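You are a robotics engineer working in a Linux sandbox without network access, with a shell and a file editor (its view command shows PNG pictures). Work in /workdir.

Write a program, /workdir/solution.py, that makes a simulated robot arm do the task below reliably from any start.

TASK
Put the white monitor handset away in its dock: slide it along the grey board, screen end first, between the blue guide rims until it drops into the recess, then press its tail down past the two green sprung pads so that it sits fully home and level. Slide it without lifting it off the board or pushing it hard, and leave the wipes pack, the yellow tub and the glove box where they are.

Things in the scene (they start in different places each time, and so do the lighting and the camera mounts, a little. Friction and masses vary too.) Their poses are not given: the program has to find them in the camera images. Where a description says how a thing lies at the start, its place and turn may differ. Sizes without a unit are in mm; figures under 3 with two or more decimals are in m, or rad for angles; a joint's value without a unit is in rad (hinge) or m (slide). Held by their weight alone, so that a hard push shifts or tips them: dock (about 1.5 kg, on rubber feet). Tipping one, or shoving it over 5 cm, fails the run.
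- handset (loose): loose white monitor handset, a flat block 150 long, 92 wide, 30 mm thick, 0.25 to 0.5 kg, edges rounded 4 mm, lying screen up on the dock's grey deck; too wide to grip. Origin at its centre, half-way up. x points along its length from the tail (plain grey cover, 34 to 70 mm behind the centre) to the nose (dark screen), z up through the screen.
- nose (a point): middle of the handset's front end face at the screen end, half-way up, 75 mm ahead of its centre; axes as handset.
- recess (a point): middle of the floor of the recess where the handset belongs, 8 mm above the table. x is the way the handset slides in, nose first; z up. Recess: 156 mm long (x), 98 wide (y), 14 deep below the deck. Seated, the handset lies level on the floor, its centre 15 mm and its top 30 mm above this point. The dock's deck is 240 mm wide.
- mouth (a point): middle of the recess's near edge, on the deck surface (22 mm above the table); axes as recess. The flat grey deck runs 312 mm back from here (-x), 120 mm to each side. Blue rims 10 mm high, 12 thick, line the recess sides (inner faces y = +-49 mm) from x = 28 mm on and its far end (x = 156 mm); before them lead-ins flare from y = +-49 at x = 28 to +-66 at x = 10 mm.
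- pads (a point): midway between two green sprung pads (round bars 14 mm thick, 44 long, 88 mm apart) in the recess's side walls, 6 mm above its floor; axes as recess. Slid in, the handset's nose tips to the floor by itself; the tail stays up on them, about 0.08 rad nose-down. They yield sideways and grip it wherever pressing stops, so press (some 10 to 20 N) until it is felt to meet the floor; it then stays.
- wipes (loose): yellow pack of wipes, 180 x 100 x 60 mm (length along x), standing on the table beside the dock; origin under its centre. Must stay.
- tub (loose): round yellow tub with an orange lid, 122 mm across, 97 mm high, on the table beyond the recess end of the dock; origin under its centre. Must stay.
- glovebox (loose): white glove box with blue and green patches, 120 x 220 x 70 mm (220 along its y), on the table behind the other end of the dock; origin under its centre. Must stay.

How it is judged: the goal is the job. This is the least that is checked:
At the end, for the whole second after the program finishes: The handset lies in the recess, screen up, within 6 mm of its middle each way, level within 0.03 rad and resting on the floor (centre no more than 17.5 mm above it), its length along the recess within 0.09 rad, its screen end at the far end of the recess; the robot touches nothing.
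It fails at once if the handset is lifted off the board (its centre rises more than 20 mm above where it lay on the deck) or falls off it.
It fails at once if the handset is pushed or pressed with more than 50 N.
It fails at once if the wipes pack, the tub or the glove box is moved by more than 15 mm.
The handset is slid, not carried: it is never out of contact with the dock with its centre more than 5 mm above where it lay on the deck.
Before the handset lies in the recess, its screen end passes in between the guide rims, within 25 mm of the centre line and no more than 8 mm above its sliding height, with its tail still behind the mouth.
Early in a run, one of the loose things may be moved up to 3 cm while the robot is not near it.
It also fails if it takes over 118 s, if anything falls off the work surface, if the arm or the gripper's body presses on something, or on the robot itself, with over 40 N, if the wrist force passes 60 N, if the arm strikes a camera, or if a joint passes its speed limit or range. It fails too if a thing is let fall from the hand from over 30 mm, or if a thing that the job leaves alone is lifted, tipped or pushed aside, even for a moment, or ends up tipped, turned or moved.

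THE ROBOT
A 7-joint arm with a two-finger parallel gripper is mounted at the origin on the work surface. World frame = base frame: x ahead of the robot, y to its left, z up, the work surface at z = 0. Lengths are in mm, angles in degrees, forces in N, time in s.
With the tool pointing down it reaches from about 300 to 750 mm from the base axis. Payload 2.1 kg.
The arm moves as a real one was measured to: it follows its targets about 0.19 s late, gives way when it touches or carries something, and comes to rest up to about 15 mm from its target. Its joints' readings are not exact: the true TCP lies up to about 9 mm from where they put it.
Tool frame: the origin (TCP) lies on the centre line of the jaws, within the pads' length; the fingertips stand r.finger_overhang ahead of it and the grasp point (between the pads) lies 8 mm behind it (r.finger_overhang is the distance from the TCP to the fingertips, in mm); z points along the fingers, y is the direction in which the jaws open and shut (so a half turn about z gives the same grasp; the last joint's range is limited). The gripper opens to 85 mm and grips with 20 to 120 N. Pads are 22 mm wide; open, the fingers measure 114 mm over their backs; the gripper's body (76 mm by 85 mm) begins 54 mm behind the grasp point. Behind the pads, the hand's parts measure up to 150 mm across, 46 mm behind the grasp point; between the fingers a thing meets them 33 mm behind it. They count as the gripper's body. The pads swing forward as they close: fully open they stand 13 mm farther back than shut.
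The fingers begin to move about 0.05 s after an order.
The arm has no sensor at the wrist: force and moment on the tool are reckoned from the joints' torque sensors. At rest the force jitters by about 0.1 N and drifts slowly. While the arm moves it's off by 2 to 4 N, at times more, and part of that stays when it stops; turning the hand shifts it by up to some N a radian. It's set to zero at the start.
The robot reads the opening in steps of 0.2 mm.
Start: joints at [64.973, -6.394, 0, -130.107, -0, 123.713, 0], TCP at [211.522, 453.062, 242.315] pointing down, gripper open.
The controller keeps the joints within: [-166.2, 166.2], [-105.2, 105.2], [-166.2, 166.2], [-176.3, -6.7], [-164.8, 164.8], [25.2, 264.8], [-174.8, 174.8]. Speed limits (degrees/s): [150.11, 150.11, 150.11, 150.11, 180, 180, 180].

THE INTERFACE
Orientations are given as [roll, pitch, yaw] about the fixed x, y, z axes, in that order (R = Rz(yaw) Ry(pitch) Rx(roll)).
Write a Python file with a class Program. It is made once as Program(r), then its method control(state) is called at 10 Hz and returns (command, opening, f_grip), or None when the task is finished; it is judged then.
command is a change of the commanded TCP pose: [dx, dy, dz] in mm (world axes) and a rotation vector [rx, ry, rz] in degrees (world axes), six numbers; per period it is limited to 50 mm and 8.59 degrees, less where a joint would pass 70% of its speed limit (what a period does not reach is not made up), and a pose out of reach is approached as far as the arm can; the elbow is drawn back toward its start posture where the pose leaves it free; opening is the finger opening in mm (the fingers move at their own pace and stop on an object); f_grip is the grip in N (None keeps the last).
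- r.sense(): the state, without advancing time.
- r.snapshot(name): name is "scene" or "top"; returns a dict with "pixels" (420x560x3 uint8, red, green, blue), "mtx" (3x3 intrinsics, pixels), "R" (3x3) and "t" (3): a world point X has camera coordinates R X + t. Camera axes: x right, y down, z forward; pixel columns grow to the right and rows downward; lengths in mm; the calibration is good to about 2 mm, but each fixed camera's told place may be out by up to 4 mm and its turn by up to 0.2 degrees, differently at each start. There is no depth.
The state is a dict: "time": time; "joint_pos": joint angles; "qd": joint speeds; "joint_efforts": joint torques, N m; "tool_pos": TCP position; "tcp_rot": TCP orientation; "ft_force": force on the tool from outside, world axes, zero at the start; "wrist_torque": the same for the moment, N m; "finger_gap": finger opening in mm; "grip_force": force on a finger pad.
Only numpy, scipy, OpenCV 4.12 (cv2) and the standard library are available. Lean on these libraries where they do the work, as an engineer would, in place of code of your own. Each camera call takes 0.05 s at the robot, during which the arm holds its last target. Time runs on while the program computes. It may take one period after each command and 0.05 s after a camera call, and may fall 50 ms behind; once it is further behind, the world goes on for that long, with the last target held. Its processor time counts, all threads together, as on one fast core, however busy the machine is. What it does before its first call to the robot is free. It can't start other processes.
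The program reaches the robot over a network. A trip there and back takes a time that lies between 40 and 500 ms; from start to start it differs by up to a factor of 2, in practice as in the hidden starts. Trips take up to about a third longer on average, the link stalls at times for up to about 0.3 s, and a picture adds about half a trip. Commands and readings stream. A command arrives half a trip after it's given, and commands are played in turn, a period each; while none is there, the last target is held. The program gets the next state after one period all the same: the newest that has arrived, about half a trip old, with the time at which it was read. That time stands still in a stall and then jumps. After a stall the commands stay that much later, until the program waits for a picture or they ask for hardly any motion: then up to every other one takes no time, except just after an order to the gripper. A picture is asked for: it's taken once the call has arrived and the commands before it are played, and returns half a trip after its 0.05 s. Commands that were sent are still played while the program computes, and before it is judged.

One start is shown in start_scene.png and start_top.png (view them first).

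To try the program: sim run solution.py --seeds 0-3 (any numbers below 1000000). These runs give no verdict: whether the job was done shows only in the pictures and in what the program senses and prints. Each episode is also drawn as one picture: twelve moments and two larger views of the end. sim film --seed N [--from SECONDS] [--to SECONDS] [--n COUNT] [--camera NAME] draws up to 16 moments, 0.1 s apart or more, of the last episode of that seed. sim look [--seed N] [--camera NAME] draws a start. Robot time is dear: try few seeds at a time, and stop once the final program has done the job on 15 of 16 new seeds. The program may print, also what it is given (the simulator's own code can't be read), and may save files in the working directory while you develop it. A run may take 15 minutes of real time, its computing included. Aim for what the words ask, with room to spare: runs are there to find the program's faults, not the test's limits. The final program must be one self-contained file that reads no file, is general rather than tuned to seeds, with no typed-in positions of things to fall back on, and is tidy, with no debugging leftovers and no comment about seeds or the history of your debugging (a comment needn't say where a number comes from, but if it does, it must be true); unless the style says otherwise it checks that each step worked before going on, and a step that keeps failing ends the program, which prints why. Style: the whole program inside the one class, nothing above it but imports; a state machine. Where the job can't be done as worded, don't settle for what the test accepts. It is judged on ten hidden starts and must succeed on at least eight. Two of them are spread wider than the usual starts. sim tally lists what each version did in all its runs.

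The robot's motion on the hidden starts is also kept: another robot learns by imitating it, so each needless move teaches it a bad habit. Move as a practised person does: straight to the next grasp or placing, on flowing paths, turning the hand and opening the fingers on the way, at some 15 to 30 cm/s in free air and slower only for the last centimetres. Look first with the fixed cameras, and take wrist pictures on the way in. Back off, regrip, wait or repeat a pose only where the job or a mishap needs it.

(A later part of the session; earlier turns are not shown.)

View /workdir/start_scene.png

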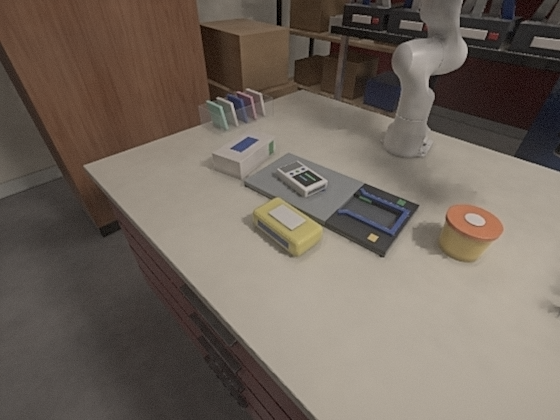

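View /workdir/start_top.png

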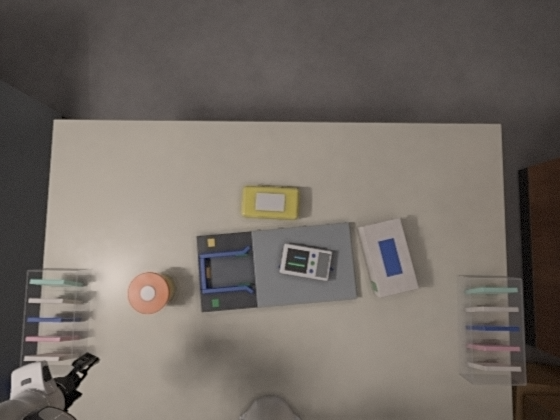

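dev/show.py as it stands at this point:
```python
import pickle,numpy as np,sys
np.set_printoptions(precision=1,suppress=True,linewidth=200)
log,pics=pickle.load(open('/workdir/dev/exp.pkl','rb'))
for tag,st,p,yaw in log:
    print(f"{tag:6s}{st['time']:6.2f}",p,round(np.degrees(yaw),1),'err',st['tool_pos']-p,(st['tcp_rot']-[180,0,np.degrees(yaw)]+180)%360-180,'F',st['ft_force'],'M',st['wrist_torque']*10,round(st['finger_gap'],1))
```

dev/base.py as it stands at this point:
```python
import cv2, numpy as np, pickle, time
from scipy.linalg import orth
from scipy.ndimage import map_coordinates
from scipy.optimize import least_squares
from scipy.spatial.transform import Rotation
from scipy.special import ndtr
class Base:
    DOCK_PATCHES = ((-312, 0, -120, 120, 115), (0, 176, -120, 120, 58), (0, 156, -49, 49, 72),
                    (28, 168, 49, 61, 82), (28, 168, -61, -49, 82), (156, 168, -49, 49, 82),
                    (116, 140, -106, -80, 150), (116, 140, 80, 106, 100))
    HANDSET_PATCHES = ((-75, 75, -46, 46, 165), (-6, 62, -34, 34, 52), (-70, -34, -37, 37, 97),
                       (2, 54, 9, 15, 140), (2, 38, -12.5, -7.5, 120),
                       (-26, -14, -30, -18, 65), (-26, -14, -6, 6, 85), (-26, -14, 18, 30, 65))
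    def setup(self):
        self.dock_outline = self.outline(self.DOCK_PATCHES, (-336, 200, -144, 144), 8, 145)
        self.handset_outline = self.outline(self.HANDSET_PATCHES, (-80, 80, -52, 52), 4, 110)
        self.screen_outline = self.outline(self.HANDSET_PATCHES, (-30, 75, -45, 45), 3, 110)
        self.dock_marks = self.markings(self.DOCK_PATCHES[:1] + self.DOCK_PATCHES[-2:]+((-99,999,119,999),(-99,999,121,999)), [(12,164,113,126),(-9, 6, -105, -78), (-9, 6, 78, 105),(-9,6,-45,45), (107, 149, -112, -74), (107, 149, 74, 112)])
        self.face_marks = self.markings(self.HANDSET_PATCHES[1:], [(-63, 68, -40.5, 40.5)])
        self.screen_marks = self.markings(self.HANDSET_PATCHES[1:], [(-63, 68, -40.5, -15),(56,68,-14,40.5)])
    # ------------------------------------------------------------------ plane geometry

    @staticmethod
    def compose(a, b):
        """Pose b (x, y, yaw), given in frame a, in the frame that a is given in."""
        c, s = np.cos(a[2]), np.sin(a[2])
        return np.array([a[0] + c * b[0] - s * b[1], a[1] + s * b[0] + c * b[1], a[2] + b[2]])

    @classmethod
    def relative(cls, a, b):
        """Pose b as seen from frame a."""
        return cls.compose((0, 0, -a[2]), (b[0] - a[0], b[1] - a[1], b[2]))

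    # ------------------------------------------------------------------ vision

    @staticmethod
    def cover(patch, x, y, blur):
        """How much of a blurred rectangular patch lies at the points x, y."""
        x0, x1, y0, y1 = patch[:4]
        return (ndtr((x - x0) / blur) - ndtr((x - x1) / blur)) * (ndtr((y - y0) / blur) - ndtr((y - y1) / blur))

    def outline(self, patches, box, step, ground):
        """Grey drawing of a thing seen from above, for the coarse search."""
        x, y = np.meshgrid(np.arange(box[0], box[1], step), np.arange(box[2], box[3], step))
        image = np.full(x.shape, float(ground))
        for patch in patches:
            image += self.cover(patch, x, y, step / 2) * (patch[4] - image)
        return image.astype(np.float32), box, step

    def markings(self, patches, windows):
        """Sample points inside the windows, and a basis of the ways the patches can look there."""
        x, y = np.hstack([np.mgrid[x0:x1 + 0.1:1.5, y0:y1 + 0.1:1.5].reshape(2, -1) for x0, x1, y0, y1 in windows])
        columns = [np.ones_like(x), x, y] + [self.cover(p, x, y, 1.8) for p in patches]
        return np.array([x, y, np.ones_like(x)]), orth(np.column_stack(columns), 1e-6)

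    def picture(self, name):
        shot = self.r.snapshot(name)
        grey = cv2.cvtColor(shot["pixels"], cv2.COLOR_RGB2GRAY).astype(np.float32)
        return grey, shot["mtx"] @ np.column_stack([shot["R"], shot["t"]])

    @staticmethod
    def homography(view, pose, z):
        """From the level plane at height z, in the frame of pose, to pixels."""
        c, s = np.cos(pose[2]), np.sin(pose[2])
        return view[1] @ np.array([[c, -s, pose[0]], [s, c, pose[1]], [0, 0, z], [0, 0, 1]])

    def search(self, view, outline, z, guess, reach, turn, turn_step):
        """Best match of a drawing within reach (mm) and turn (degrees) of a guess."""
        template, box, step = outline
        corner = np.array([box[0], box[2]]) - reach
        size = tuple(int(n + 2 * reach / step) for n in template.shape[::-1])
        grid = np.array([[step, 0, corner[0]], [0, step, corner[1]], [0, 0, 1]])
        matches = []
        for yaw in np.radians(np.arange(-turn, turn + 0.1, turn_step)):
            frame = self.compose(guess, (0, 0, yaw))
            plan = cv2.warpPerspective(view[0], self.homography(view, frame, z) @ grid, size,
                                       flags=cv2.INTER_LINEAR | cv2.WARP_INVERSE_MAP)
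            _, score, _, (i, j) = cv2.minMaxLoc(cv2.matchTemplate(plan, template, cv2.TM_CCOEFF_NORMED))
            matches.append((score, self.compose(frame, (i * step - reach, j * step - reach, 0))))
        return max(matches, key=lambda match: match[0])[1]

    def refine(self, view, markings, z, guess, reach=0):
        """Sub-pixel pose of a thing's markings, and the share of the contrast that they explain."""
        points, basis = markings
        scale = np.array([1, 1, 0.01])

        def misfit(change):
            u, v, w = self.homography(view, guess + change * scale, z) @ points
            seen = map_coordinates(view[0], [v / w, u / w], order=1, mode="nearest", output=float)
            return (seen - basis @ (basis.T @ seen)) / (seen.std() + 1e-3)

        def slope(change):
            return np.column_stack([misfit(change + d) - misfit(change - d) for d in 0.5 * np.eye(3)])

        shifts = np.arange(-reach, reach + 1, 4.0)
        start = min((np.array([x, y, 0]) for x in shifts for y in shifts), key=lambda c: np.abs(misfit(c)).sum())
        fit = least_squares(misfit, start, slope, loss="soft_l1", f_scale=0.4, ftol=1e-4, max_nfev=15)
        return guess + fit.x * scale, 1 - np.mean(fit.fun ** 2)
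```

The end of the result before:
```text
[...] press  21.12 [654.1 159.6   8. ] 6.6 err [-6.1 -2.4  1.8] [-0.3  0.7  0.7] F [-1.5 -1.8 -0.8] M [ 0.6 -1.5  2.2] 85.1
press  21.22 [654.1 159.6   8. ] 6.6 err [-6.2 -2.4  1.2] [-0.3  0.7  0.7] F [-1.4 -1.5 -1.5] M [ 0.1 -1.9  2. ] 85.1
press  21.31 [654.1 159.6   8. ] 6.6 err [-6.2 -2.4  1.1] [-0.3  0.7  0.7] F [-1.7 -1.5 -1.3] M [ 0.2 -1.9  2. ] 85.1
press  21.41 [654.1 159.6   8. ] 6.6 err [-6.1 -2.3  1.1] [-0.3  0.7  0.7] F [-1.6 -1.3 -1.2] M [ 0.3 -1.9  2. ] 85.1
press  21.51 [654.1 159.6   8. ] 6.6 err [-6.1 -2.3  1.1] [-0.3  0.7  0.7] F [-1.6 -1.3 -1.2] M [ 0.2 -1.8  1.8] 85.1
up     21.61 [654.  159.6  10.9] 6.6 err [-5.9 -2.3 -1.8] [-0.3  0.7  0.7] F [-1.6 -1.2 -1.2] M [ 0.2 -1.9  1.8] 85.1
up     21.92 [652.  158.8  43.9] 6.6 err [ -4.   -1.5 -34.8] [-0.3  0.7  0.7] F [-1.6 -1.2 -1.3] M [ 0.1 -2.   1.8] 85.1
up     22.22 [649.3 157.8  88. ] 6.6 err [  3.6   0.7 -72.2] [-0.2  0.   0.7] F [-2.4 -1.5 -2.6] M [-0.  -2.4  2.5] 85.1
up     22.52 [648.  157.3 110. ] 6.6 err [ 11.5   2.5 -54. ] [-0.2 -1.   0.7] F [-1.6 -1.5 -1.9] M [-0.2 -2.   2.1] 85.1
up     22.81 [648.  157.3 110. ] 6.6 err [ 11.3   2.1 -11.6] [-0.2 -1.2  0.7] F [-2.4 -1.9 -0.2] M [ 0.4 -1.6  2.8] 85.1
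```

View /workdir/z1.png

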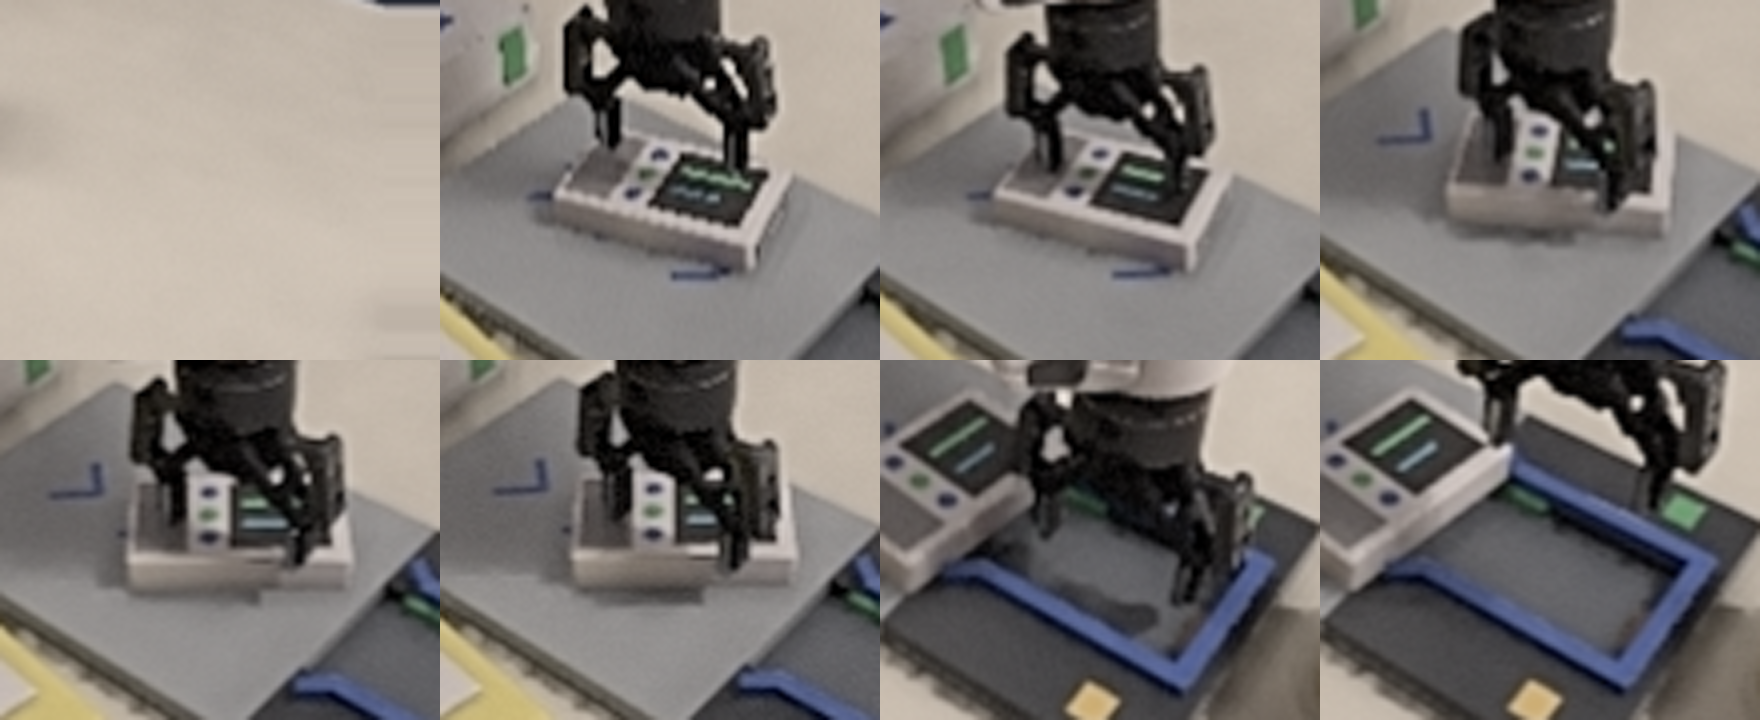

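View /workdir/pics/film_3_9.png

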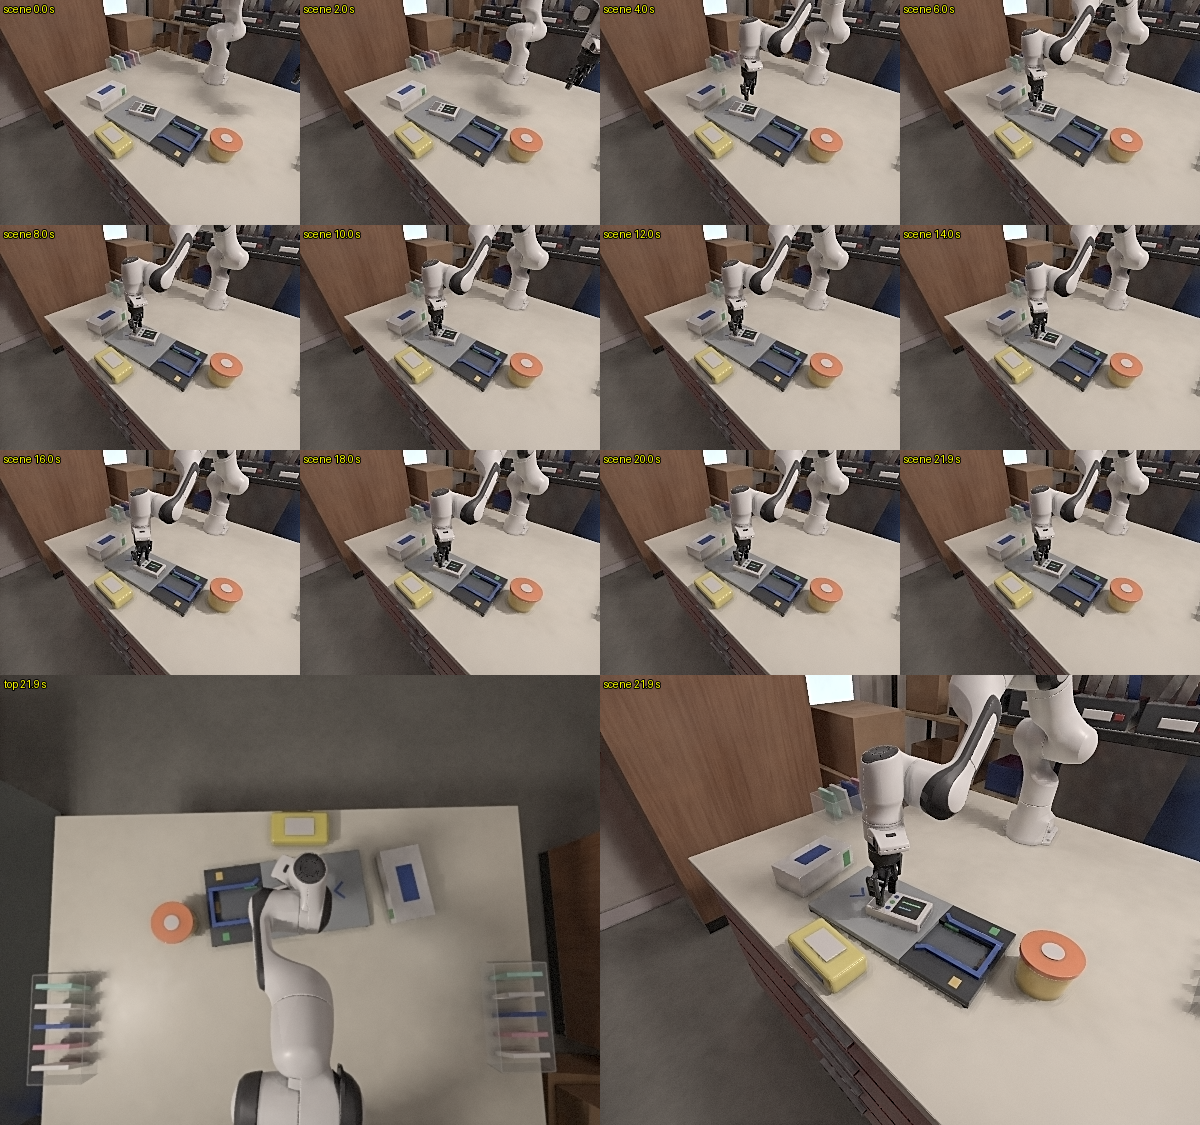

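```bash
cd /workdir/dev; cp exp.pkl exp9b.pkl; cat > kin.py <<'E'
import numpy as np,pickle
from scipy.spatial.transform import Rotation as Ro
from scipy.optimize import least_squares
np.set_printoptions(precision=3,suppress=True,linewidth=200)
DH=[(0,.333,0),(0,0,-90),(0,.316,90),(.0825,0,90),(-.0825,.384,-90),(0,0,90),(.088,0,90)]
def fk(q,L):
    R=np.eye(3);p=np.zeros(3);Z=[];P=[]
    for (a,d,al),t in zip(DH,q):
        p=p+R[:,0]*a;R=R@Ro.from_euler('XZ',[al,t],degrees=True).as_matrix();p=p+R[:,2]*d;Z.append(R[:,2]);P.append(p)
    e=p+R[:,2]*L;Z=np.array(Z);P=np.array(P)
    return e,R,np.vstack([np.cross(Z,e-P).T,Z.T])
if __name__=='__main__':
  rows=[]
  for f in('exp9a.pkl','exp9b.pkl'):
    log=pickle.load(open(f,'rb'))[0]
    st=log[50][1];e,R,J=fk(st['joint_pos'],0);print(st['tool_pos']-e*1e3,st['joint_pos']);L=np.linalg.norm(st['tool_pos']-e*1e3)/1e3;print(L)
    last=None
    for i,(tag,st,p,yaw) in enumerate(log):
        if i>8 and np.allclose(log[i-5][2],p) and abs(log[i-5][3]-yaw)<1e-9 and (i+1==len(log) or log[i+1][0]!=tag):
            e,R,J=fk(st['joint_pos'],L)
            dx=np.r_[(st['tool_pos']-p)/1e3,(Ro.from_euler('xyz',st['tcp_rot'],degrees=True)*Ro.from_euler('xyz',[np.pi,0,yaw]).inv()).as_rotvec()]
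            Ji=np.linalg.pinv(J);Kq=np.diag([40,30,50,25,35,25,10.])
            F=st['ft_force'];M=st['wrist_torque']-np.cross([0,0,-L],F)
            print(tag,'meas',np.r_[F,M])
            for kx in 400,750:
                K=np.diag([kx]*3+[15]*3)+np.linalg.inv(J@np.linalg.inv(Kq)@J.T);print('   ',kx,K@dx,'tau res',J.T@(K@dx-np.r_[F,M]))
  print(np.linalg.inv(np.diag([400]*3+[15]*3)+np.linalg.inv(J@np.linalg.inv(Kq)@J.T))*np.array([1e3]*3+[57.3]*3)[:,None])
E
python3 kin.py
```

```text
[  -4.758    3.795 -269.331] [  -2.134   34.917   -9.391  -96.779    7.809  129.93  -128.365]
0.26940000000000014
hover meas [-0.406  0.75  -0.783 -0.252 -0.176 -0.059]
    400 [-4.157  1.237  0.253  0.79   0.274  0.18 ] tau res [ 0.119  0.739  0.678 -1.911  0.444 -1.638 -0.251]
    750 [-6.743  2.411 -0.258  0.79   0.274  0.18 ] tau res [ 0.591  1.735  1.247 -3.369  0.513 -2.44  -0.251]
held meas [-5.861  1.602 12.11  -0.159 -0.505  0.016]
    400 [-4.135  1.044 13.006  1.09   1.458  0.243] tau res [ 0.061  1.039  0.554 -0.92   0.431 -1.614 -0.221]
    750 [-6.36   2.092 20.445  1.09   1.458  0.243] tau res [ 0.492 -3.32   0.952  1.053  0.521 -1.649 -0.221]
held2 meas [-0.933 -2.461  9.898 -0.112 -0.089  0.104]
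    400 [-4.632 -3.751 11.832  1.152 -0.022  0.417] tau res [-0.793 -0.161 -0.145 -1.071  0.459 -0.992 -0.31 ]
    750 [-5.597 -6.264 19.212  1.152 -0.022  0.417] tau res [-2.553 -4.962 -2.022  1.685  0.121 -0.52  -0.31 ]
held3 meas [-3.685 -0.071 13.496 -0.366  0.092 -0.242]
    400 [-3.313  0.116 11.635 -0.188  0.109 -0.599] tau res [-0.21   1.202 -0.023 -0.651  0.403 -0.103  0.358]
    750 [-3.585 -0.276 18.997 -0.188  0.109 -0.599] tau res [-0.49  -3.743 -0.317  2.35   0.349  0.489  0.358]
up meas [-0.654  0.545 -2.083 -0.063 -0.269 -0.081]
    400 [ 1.079  0.161 -4.891 -0.136 -0.966 -0.362] tau res [-0.445  0.756 -0.405  0.319  0.145  0.918  0.279]
    750 [ 2.09   0.116 -7.595 -0.136 -0.966 -0.362] tau res [-0.419  2.34  -0.379 -0.369  0.15   0.944  0.279]
[  -2.694    2.669 -269.373] [   1.      33.067   -9.179 -102.691    7.711  134.523  -35.579]
0.2694
hover meas [-1.282 -0.996  0.204  0.307 -0.386  0.126]
    400 [-5.763  1.139  0.047  0.489 -0.488  0.153] tau res [ 1.039  1.123  1.323 -2.18   0.257 -1.272 -0.03 ]
    750 [-8.389  2.009 -0.421  0.489 -0.488  0.153] tau res [ 1.386  2.094  1.794 -3.657  0.287 -2.058 -0.03 ]
held meas [-6.899  0.073 14.428 -0.125 -0.559 -0.034]
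    400 [-4.486  1.394 12.268  0.052  0.813 -0.052] tau res [ 1.038  2.127  1.204 -1.121  0.182 -0.985  0.022]
    750 [-6.075  2.181 19.321  0.052  0.813 -0.052] tau res [ 1.419 -2.014  1.439  0.927  0.246 -0.843  0.022]
held2 meas [-2.161 -5.688  8.893  0.114 -0.71   0.243]
    400 [-4.979 -5.755  9.866  0.    -1.882  0.28 ] tau res [-0.075 -1.027 -0.166  0.213 -0.081  0.518 -0.032]
    750 [ -4.125 -10.204  16.686   0.     -1.882   0.28 ] tau res [-3.063 -5.854 -3.463  3.49  -0.601  1.46  -0.032]
held3 meas [-4.082 -4.201 11.397  0.398 -0.483  0.027]
    400 [-6.694 -1.164  9.818 -1.016 -2.263 -0.681] tau res [ 1.307  0.029  0.725 -0.149 -0.081  0.942  0.69 ]
    750 [-6.265 -2.804 16.514 -1.016 -2.263 -0.681] tau res [ 0.204 -4.625 -0.494  2.882 -0.28   1.698  0.69 ]
held4 meas [ 2.165 -1.993  6.353  0.223 -0.541  0.412]
    400 [-0.251 -1.744  9.133 -0.442 -1.3    0.521] tau res [ 0.241 -1.968 -0.196  0.779 -0.506  0.396 -0.121]
    750 [ 2.402 -3.116 15.851 -0.442 -1.3    0.521] tau res [-0.654 -7.299 -1.201  4.911 -0.667  1.756 -0.121]
held5 meas [-1.398 -1.852 -0.531  0.544 -0.517  0.204]
    400 [-1.721 -0.886 -1.218 -0.091 -0.506  0.276] tau res [ 0.754  0.646  0.387 -0.485 -0.348 -0.247 -0.072]
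    750 [-2.272 -1.362 -2.092 -0.091 -0.506  0.276] tau res [ 0.53   1.43   0.147 -1.163 -0.385 -0.499 -0.072]
press meas [-1.55  -1.312 -1.22   0.374 -0.602  0.178]
    400 [-4.498 -1.525  1.663 -0.161 -0.059  0.281] tau res [ 0.428 -0.327  0.17  -0.991 -0.274 -1.201 -0.1  ]
    750 [-6.641 -2.346  2.039 -0.161 -0.059  0.281] tau res [ 0.232  0.16  -0.041 -1.998 -0.304 -1.786 -0.1  ]
up meas [-2.338 -1.224 -1.193  0.318 -0.839  0.223]
    400 [ 6.94   1.439 -2.924 -0.357 -0.186  0.231] tau res [ 0.285 -0.219  0.027  2.798 -0.341  1.623 -0.023]
    750 [10.316  2.007 -4.013 -0.357 -0.186  0.231] tau res [ 0.122 -0.254 -0.14   3.861 -0.38   2.434 -0.023]
[[ 1.518 -0.161  0.34   0.507 -3.09  -0.234]
 [-0.161  2.142  0.082  1.208 -0.495  1.024]
 [ 0.34   0.082  1.968  0.352 -1.54   0.002]
 [ 0.029  0.069  0.02   0.746 -0.023 -0.292]
 [-0.177 -0.028 -0.088 -0.023  0.82  -0.062]
 [-0.013  0.059  0.    -0.292 -0.062  2.45 ]]
```

```bash
cd /workdir/dev; cat > c.py <<'E'
from kin import *
q0=np.array([0,20,0,-120,0,140,-90.])
for r in .42,.5,.6,.7,.76:
    def f(v):
        q=q0.copy();q[[1,3,5]]=v;e,R,J=fk(q,.2694);return [e[0]-r,e[2]-.06,R[0,2]]
    q=q0.copy();q[[1,3,5]]=least_squares(f,q0[[1,3,5]]).x;J=fk(q,.2694)[2]
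    C=np.linalg.inv(np.diag([400]*3+[15]*3)+np.linalg.inv(J@np.diag(1/np.array([40,30,50,25,35,25,10.]))@J.T))*np.array([1e3]*3+[57.3]*3)[:,None]
    print(r,q,'\n',C[:,:3].T)
E
python3 c.py
cat > head.txt <<'E'
from collections import deque

import cv2
import numpy as np
from scipy.linalg import orth
from scipy.ndimage import map_coordinates
from scipy.optimize import least_squares
from scipy.spatial.transform import Rotation
from scipy.special import ndtr


class Program:
    """Slides the handset into its dock with two fingertips resting on its tail cover, then presses it home.

    States: look > approach > touch > align > insert > seat > press > release > done.
    After a mishap, release lifts the hand, looks again and goes back to touch.

    Plane poses are (x, y, yaw) in mm and rad. The dock's frame has its origin at the mouth.
    A waypoint is the TCP's (x, y, z, yaw) followed by the force expected on the fingertips.
    """

    # Looks of the things: rectangles (x0, x1, y0, y1, grey level) in their own frames.
    DECK = (-312, 0, -120, 120, 115)
    SQUARES = ((116, 140, -106, -80, 150), (116, 140, 80, 106, 100))
    DOCK_PATCHES = (DECK, (0, 176, -120, 120, 58), (0, 156, -49, 49, 72),
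                    (28, 168, 49, 61, 82), (28, 168, -61, -49, 82), (156, 168, -49, 49, 82)) + SQUARES
    HANDSET_PATCHES = ((-75, 75, -46, 46, 165), (-6, 62, -34, 34, 52), (-70, -34, -37, 37, 97),
                       (2, 54, 9, 15, 140), (2, 38, -12.5, -7.5, 120),
                       (-26, -14, -30, -18, 65), (-26, -14, -6, 6, 85), (-26, -14, 18, 30, 65))
    GOOD_FIT = 0.8

    DECK_Z, SLIDING_Z, SEATED_Z = 22.0, 52.0, 38.0   # the deck; the handset's top on it and in the recess
    NOSE = 75.0                                      # ahead of the handset's centre
    STAGE_X, HOME_X = -88.0, 78.0                    # handset's centre just short of the lead-ins, and seated
    HOLD_X, OPENING = -44.0, 55.0                    # where the fingertips rest on the cover
    TIP_SETBACK = 4.0                                # of the fingertips at that opening
    HOVER = 22.0

    PERIOD = 0.1
    SLIDE_FORCE, PRESS_FORCE, MAX_PRESS, FORCE_LIMIT = 16.0, 21.0, 32.0, 38.0
    DRAG = 6.0                                       # friction of the handset under SLIDE_FORCE
    MAX_TRIES, TIME_LIMIT = 4, 105.0

    # How the tool gives way (mm and degrees) per N outward from the base, sideways and up.
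    COMPLIANCE = np.array([[1.55, 0.0, 0.3], [0.0, 2.0, 0.0], [0.3, 0.0, 1.8],
                           [0.0, 0.08, 0.0], [-0.17, 0.0, -0.08], [0.0, 0.0, 0.0]])
    TRIM_LIMIT = np.array([20.0, 20.0, 25.0, 3.0, 3.0, 4.0])

    def __init__(self, r):
        self.r = r
        self.dock_outline = self.outline(self.DOCK_PATCHES, (-336, 200, -144, 144), 8, 145)
        self.handset_outline = self.outline(self.HANDSET_PATCHES, (-80, 80, -52, 52), 4, 110)
        self.screen_outline = self.outline(self.HANDSET_PATCHES, (-30, 75, -45, 45), 3, 110)
        # Two offset copies of the table's edge let the dock's side fix its turn but not its place.
        self.dock_marks = self.markings(
            (self.DECK, (-99, 999, 119, 999), (-99, 999, 121, 999)) + self.SQUARES,
            [(-9, 6, -105, -78), (-9, 6, -45, 45), (-9, 6, 78, 105),
             (107, 149, -112, -74), (107, 149, 74, 112), (12, 164, 113, 126)])
        self.face_marks = self.markings(self.HANDSET_PATCHES[1:], [(-63, 68, -40.5, 40.5)])
        self.screen_marks = self.markings(self.HANDSET_PATCHES[1:], [(-12, 68, -40.5, 40.5)])
        self.contact_z = self.SLIDING_Z + r.finger_overhang - self.TIP_SETBACK

        self.now = r.sense()
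        self.commanded_pos, self.commanded_rot = self.now["tool_pos"].copy(), self.tool_rotation()
        self.waypoint = np.r_[self.now["tool_pos"], np.radians(self.now["tcp_rot"][2]), 0, 0, 0]
        self.path = deque()                          # waypoints still to be sent
        self.sent = deque([self.waypoint] * 16, 16)  # newest first
        self.lags = []                               # periods from a waypoint to its reading
        self.trim = np.zeros(6)                      # learnt correction for the arm's sag and friction
        self.force_zero = np.zeros(3)
        self.heights = deque(maxlen=4)

        self.dock = None                             # in the world
        self.dock_in_scene = None                    # as the scene camera has it, with that camera's error
        self.handset = None                          # in the dock's frame, when last seen
        self.hold = None                             # the handset as seen from the tool
        self.flip = 0.0                              # half turn of the hand that spares the last joint
        self.floor_z = None                          # TCP height with the handset seated
        self.felt_home = False
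        self.tries = {}
        self.state, self.idle = self.look, 0

    def control(self, state):
        self.now = state
        self.heights.append(state["tool_pos"][2])
        if state["time"] > self.TIME_LIMIT and self.state != self.done:
            self.give_up("out of time")
        self.state()
        if self.state == self.done and not self.path:
            return None
        if self.path:
            self.waypoint, self.idle = self.path.popleft(), 0
        else:
            self.idle += 1
        self.sent.appendleft(self.waypoint)
        return self.command(), self.OPENING, None

    # ------------------------------------------------------------------ states

    def look(self):
        """Find the dock and the handset from above, and set off for the handset's tail."""
        if not self.another_try("finding the dock and the handset"):
            return
        view = self.picture("top")
        dock = self.search(view, self.dock_outline, self.DECK_Z, (550, 0, np.pi / 2), 360, 45, 5)
        dock = self.search(view, self.dock_outline, self.DECK_Z, dock, 16, 4, 1)
        dock, dock_fit = self.refine(view, self.dock_marks, self.DECK_Z, dock, 8)
        handset = self.search(view, self.handset_outline, self.SLIDING_Z,
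                              self.compose(dock, (self.DECK[0] / 2, 0, 0)), 120, 60, 5)
        handset, handset_fit = self.refine(view, self.face_marks, self.SLIDING_Z, handset)
        if min(dock_fit, handset_fit) < self.GOOD_FIT:
            return
        self.dock, self.handset = dock, self.relative(dock, handset)
        if np.degrees(max(handset[2], dock[2]) - np.arctan2(handset[1], handset[0])) > 155:
            self.flip = -np.pi
        start, goal = self.waypoint[:4], self.above_cover(self.HOVER)
        self.glide([start, start + (goal - start) * [0.5, 0.5, 0, 0.5], goal + [0, 0, 110, 0], goal], 290, 0.7)
        self.state = self.approach

    def approach(self):
        """Time the arm's lag on the way; on arrival look again, as the handset may have been moved."""
        gaps = np.linalg.norm(np.array(self.sent)[:, :3] - self.now["tool_pos"], axis=1)
        if np.linalg.norm(self.sent[-3][:3] - self.sent[-4][:3]) > 15:
            self.lags.append(gaps.argmin() + 1)
        if self.path or not self.another_try("seeing the handset from the side"):
            return
        view = self.picture("scene")
        self.dock_in_scene, fit = self.refine(view, self.dock_marks, self.DECK_Z, self.dock, 20)
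        if fit >= self.GOOD_FIT and self.find_handset(view, self.handset, 45, 20):
            self.start_touch()

    def touch(self):
        """Come down on the cover until it is felt to bear the fingertips."""
        if self.path:
            return
        if self.idle >= self.lag:
            self.keep_pressing()
        if self.force()[2] > 0.55 * self.SLIDE_FORCE:
            self.floor_z = self.now["tool_pos"][2] - self.top_z(self.handset) + self.SEATED_Z
            self.take_hold()
            if self.handset[0] > 0:
                self.start_insert()
            else:
                self.start_align()
        elif self.idle > self.lag + 20:
            self.start_release("the fingertips did not meet the handset")

    def align(self):
        """Slide the handset onto the centre line, and check by picture that it can enter the rims."""
        if self.slide_failed():
            return
        self.keep_pressing()
        self.keep_course()
        if self.path:
            return
        view = self.picture("scene")
        if not self.find_handset(view, self.held_pose(), 30, 40):
            return self.start_release("the handset is not seen under the hand")
        self.take_hold()
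        fingers = self.relative(self.hold, (0, 0, 0))
        nose = self.compose(self.handset, (self.NOSE, 0, 0))
        if abs(fingers[0] - self.HOLD_X) > 25 or abs(fingers[1]) > 25:
            self.start_release("the fingertips have slipped")
        elif abs(nose[1]) < 14 and abs(nose[2]) < np.radians(12):
            self.start_insert()
        elif self.another_try("lining the handset up"):
            self.start_align()

    def insert(self):
        """Slide the handset in between the rims, which guide it from there on."""
        if self.slide_failed():
            return
        self.keep_pressing()
        self.keep_course(guided=self.held_pose()[0] + self.NOSE > 30)
        if not self.path:
            self.state = self.seat

    def seat(self):
        """Ease on until the tail has left the deck."""
        if self.slide_failed():
            return
        if self.height() < 7 or self.held_pose()[0] > self.HOME_X + 3:
            self.ramp_force(self.waypoint[4:] * [0.5, 0.5, 0] + [0, 0, self.PRESS_FORCE], 0.5)
            self.state = self.press
        elif self.idle > self.lag + 25:
            self.start_release("the handset stopped short of the recess's end")
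        elif self.idle >= self.lag - 2:
            self.waypoint = self.waypoint + np.r_[np.cos(self.dock[2]), np.sin(self.dock[2]), np.zeros(5)]

    def press(self):
        """Press the tail past the pads until it is felt to meet the floor."""
        if self.path:
            return
        force = self.force()[2]
        if self.height() < 3.5 and np.ptp(self.heights) < 0.4 and force > 0.7 * self.PRESS_FORCE:
            self.felt_home = True
            self.start_release()
        elif force > self.MAX_PRESS or self.idle > self.lag + 35:
            self.start_release("the handset was not felt to meet the floor")
        elif self.idle >= self.lag:
            self.waypoint = self.waypoint + [0, 0, 0, 0, 0, 0, 0.6]

    def release(self):
        """With the hand lifted, check the handset by picture: finish, or take it up again."""
        if self.path:
            return
        view = self.picture("scene")
        if self.felt_home and self.looks_seated(view):
            print("The handset is home and level.")
            self.state = self.done
        elif self.another_try("putting the handset home") and self.find_handset(view, self.handset, 90, 60):
            self.start_touch()

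    def done(self):
        """Nothing is left but to play out the last waypoints."""

    # ------------------------------------------------------------------ transitions

    def start_touch(self):
        self.felt_home = False
        self.force_zero = self.now["ft_force"].copy()
        self.trim = np.clip(self.trim + 0.8 * self.error(self.waypoint) * [1, 1, 0, 1, 1, 0],
                            -self.TRIM_LIMIT, self.TRIM_LIMIT)
        start, goal = self.waypoint[:4], self.above_cover(0)
        over = np.r_[goal[:2], start[2], goal[3]]
        self.glide([start, over, over, goal], 55, 0.25, ease_out=False)
        self.ramp_force([0, 0, self.SLIDE_FORCE], 0.7)
        self.state = self.touch

    def start_align(self):
        start = self.held_pose()
        u = np.linspace(0, 1, 40)
        self.slide(np.column_stack([start[0] + (self.STAGE_X - start[0]) * u,
                                    start[1] * (1 - u) ** 1.7, start[2] * (1 - u)]), 60)
        self.state = self.align

    def start_insert(self):
        """Centre the nose first; take out any skew by swinging the tail as the nose enters the rims."""
        nose = self.compose(self.handset, (self.NOSE, 0, 0))
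        run = np.linspace(0, max(self.HOME_X + 2 + self.NOSE - nose[0], 1), 80)
        noses = zip(nose[0] + run, np.interp(run, [0, 25], [nose[1], 0]), np.interp(run, [15, 75], [nose[2], 0]))
        self.slide([self.compose(pose, (-self.NOSE, 0, 0)) for pose in noses], 75)
        self.state = self.insert

    def start_release(self, mishap=None):
        if mishap:
            print("Lifting the hand:", mishap)
        if self.state != self.touch:
            self.handset = self.held_pose()
        self.lift()
        self.state = self.release

    def another_try(self, step):
        self.tries[step] = self.tries.get(step, 0) + 1
        if self.tries[step] > self.MAX_TRIES:
            self.give_up(step + " keeps failing")
        return self.state != self.done

    def give_up(self, reason):
        print("Stopping:", reason)
        self.path.clear()
        if self.waypoint[6] > 0:
            self.lift()
        self.state = self.done

    def slide_failed(self):
        """Let go if the force is too high or the fingertips have come off the handset."""
        expected = self.top_z(self.held_pose() + [25, 0, 0]) - self.SEATED_Z
        if np.linalg.norm(self.force()) > self.FORCE_LIMIT:
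            self.start_release("the handset is jammed")
        elif self.height() < expected - 8:
            self.start_release("the fingertips came off the handset")
        return self.state == self.release

    # ------------------------------------------------------------------ what is known of the hand and handset

    @property
    def lag(self):
        return int(np.clip(np.median(self.lags), 3, 12)) if self.lags else 6

    def force(self):
        return self.now["ft_force"] - self.force_zero

    def height(self):
        """How far the handset's top under the fingertips is above its seated level."""
        return self.now["tool_pos"][2] - self.floor_z

    def top_z(self, handset):
        """Height of the handset's top for its place along the dock."""
        return np.interp(handset[0], [0, self.HOME_X], [self.SLIDING_Z, self.SEATED_Z])

    def tool_rotation(self):
        return Rotation.from_euler("xyz", self.now["tcp_rot"], degrees=True)

    def tool_in_dock(self):
        yaw = np.radians(self.now["tcp_rot"][2]) - self.flip - self.dock[2]
        return np.r_[self.relative(self.dock, self.now["tool_pos"])[:2], (yaw + np.pi) % (2 * np.pi) - np.pi]

    def take_hold(self):
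        self.hold = self.relative(self.tool_in_dock(), self.handset)

    def held_pose(self):
        """Where the handset is if it has not slipped since it was last seen."""
        return self.compose(self.tool_in_dock(), self.hold)

    def above_cover(self, clearance):
        x, y, yaw = self.compose(self.dock, self.compose(self.handset, (self.HOLD_X, 0, self.flip)))
        return np.array([x, y, self.contact_z + self.top_z(self.handset) - self.SLIDING_Z + clearance, yaw])

    def find_handset(self, view, guess, reach, turn):
        """Update the handset's pose from its screen in a scene picture."""
        z = self.top_z(guess)
        pose = self.search(view, self.screen_outline, z, self.compose(self.dock_in_scene, guess), reach, turn, 5)
        pose, fit = self.refine(view, self.screen_marks, z, pose)
        if fit >= self.GOOD_FIT:
            self.handset = self.relative(self.dock_in_scene, pose)
        return fit >= self.GOOD_FIT

    def looks_seated(self, view):
        """Seen from the side, a raised tail shows as a shift and a turn of the handset's face."""
        home = self.compose(self.dock_in_scene, (self.HOME_X, 0, 0))
        pose, fit = self.refine(view, self.face_marks, self.SEATED_Z, home, 8)
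        return fit >= self.GOOD_FIT and np.all(np.abs(self.relative(home, pose)) < [6, 5, np.radians(2.5)])

    # ------------------------------------------------------------------ paths

    def pace(self, points, speed, ramp, ease_out=True):
        """Resample a line of waypoints, one a period, easing in and out over ramp seconds."""
        points = np.asarray(points)
        steps = np.linalg.norm(np.diff(points[:, :4], axis=0) * [1, 1, 1, 120], axis=1)
        along = np.r_[0, np.cumsum(steps + 1e-6)]
        duration = max(along[-1] / speed + ramp, 2 * ramp)
        t = np.arange(self.PERIOD / 2, duration, self.PERIOD)
        edge = np.minimum(t, duration - t) if ease_out else t
        progress = np.cumsum(np.sin(np.pi / 2 * np.minimum(edge / ramp, 1)) ** 2)
        return np.column_stack([np.interp(progress / progress[-1] * along[-1], along, c) for c in points.T])

    def glide(self, corners, speed, ramp, ease_out=True):
        """Move through free air along a cubic Bezier curve."""
        u = np.linspace(0, 1, 100)[:, None]
        curve = np.hstack([(1 - u) ** 3, 3 * u * (1 - u) ** 2, 3 * u ** 2 * (1 - u), u ** 3]) @ np.array(corners)
        self.path.extend(np.r_[point, 0, 0, 0] for point in self.pace(curve, speed, ramp, ease_out))

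    def slide(self, poses, speed):
        """Carry the handset through poses in the dock's frame, leaning into its friction."""
        fingers = self.relative(self.hold, (0, 0, self.flip))
        tools = np.array([self.compose(self.dock, self.compose(pose, fingers)) for pose in poses])
        points = self.pace(np.insert(tools, 2, self.waypoint[2], axis=1), speed, 0.4)
        drag = self.waypoint[4:6]
        for point, step in zip(points, np.gradient(points[:, :2], axis=0)):
            drag = drag + 0.4 * (-self.DRAG * step / (np.linalg.norm(step) + 1e-6) - drag)
            self.path.append(np.r_[point, drag, self.SLIDE_FORCE])

    def ramp_force(self, force, duration):
        start = self.path[-1] if self.path else self.waypoint
        self.path.extend(np.linspace(start, np.r_[start[:4], force], round(duration / self.PERIOD) + 1)[1:])

    def lift(self):
        """Take the load off where the hand is, then go straight up."""
        start = np.r_[self.now["tool_pos"], self.waypoint[3]]
        self.path.clear()
        self.path.extend(np.linspace(self.waypoint, np.r_[start, 0, 0, 0], 5)[1:])
        goal = np.r_[start[:2], self.contact_z + 55, start[3]]
        self.path.extend(np.r_[point, 0, 0, 0] for point in self.pace([start, goal], 180, 0.3))

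    # ------------------------------------------------------------------ servo

    def error(self, waypoint):
        """From the tool to a waypoint: mm, and a rotation vector in degrees."""
        turn = Rotation.from_euler("xyz", [np.pi, 0, waypoint[3]]) * self.tool_rotation().inv()
        return np.r_[waypoint[:3] - self.now["tool_pos"], turn.as_rotvec(degrees=True)]

    def adjust(self, change):
        self.trim = np.clip(self.trim + change * 0.5 / self.lag, -self.TRIM_LIMIT, self.TRIM_LIMIT)

    def keep_pressing(self):
        excess = self.force()[2] - self.sent[self.lag - 1][6]
        self.adjust(np.array([0, 0, excess * self.COMPLIANCE[2, 2], 0, 0, 0]))

    def keep_course(self, guided=False):
        """Stay on the path, and keep the hand upright so that both fingertips bear."""
        recent = np.array(self.sent)[self.lag - 2:self.lag + 4]
        line = np.vstack([np.linspace(a, b, 6) for a, b in zip(recent, recent[1:])])
        nearest = line[np.linalg.norm(line[:, :2] - self.now["tool_pos"][:2], axis=1).argmin()]
        self.adjust(self.error(nearest) * ([0, 0, 0, 1, 1, 0] if guided else [1, 1, 0, 1, 1, 0.5]))

    def command(self):
        """Step to the waypoint, set off by as much as the arm will give way under the expected force."""
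        outward = Rotation.from_euler("z", np.arctan2(self.waypoint[1], self.waypoint[0]))
        give = outward.apply((self.COMPLIANCE @ outward.inv().apply(self.waypoint[4:])).reshape(2, 3)).ravel()
        offset = self.trim - give
        pos = self.waypoint[:3] + offset[:3]
        rot = Rotation.from_rotvec(offset[3:], degrees=True) * Rotation.from_euler("xyz", [np.pi, 0, self.waypoint[3]])
        step = np.r_[pos - self.commanded_pos, (rot * self.commanded_rot.inv()).as_rotvec(degrees=True)]
        step /= max(1, np.linalg.norm(step[:3]) / 45, np.linalg.norm(step[3:]) / 8)
        self.commanded_pos = self.commanded_pos + step[:3]
        self.commanded_rot = Rotation.from_rotvec(step[3:], degrees=True) * self.commanded_rot
        return step

E
sed -n '/-- plane geometry/,$p' base.py | sed 's/        shot = self.r.snapshot(name)/&\n        self.now = self.r.sense()/' > eyes.txt; cat head.txt eyes.txt > ../solution.py
cat > wrap.txt <<'E'

import pickle, os, time as _t
_P=Program
class Program(_P):
    def __init__(s,r):
        s.log=[];s.pics=[];s.ev=[]
        np.set_printoptions(precision=1,suppress=True,linewidth=200)
        class R:
            finger_overhang=r.finger_overhang; sense=staticmethod(r.sense)
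            @staticmethod
            def snapshot(n):
                d=r.snapshot(n); s.pics.append((n,r.sense(),d)); return d
        _P.__init__(s,R)
    def refine(s,v,m,z,g,reach=0):
        p,c=_P.refine(s,v,m,z,g,reach)
        if m is s.dock_marks: print('  dock',p[:2],round(np.degrees(p[2]),1),round(c,2)); s._d=p
        else:
            q=s.relative(s._d,p); ex=''
            if s.hold is not None: e=s.held_pose(); ex=f'expected {e[:2]} {np.degrees(e[2]):.1f}'
            print(f"  t={s.now['time']:.1f} {s.state.__name__} handset",q[:2],round(np.degrees(q[2]),1),round(c,2),ex)
        return p,c
    def control(s,st):
        a=s.state.__name__; o=_P.control(s,st)
        if a=='press' and s.state.__name__!=a: print(f"  pressed h={s.height():.1f} F={s.force()} lag={s.lag}")
        s.log.append(dict(s=s.state.__name__,st=st,w=s.waypoint.copy(),trim=s.trim.copy(),F=s.force(),held=None if s.hold is None else s.held_pose(),h=None if s.floor_z is None else s.height(),dock=s.dock))
        if o is None:
            n='/workdir/dev/logs/%d.pkl'%len(os.listdir('/workdir/dev/logs')); pickle.dump((s.log,s.pics),open(n,'wb')); print('  log',n)
        return o
E
mkdir -p logs; cat > show.py <<'E'
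import pickle,numpy as np,sys
np.set_printoptions(precision=1,suppress=True,linewidth=220,floatmode='fixed')
log,pics=pickle.load(open(f'/workdir/dev/logs/{sys.argv[1]}.pkl','rb'));k=int(sys.argv[2]) if len(sys.argv)>2 else 2
M0=None
for i,l in enumerate(log):
    st=l['st'];M=st['wrist_torque']-np.cross([0,0,-.2694],st['ft_force'])
    if l['s']in('approach','look'): M0=M;continue
    if i%k: continue
    y=np.radians(st['tcp_rot'][2]);c,s=np.cos(l['dock'][2]),np.sin(l['dock'][2]);F=l['F'];m=M-M0
    h=l['held'];h='' if h is None else np.r_[h[:2],np.degrees(h[2]),l['h']]
    print(f"{l['s']:8s}{st['time']:5.1f} z{st['tool_pos'][2]:5.1f}",h,'tilt',(st['tcp_rot'][:2]-[180,0]+180)%360-180,'F',np.array([c*F[0]+s*F[1],-s*F[0]+c*F[1],F[2]]),'cop %.0f'%(1e3*(m[0]*np.cos(y)+m[1]*np.sin(y))/max(F[2],5)),'trim',l['trim'])
E
cat > go.sh <<'E'
cd /workdir; cat solution.py dev/wrap.txt > dev/traced.py; sim run dev/traced.py --seeds $1
E
sh go.sh 9; python3 show.py 0
```

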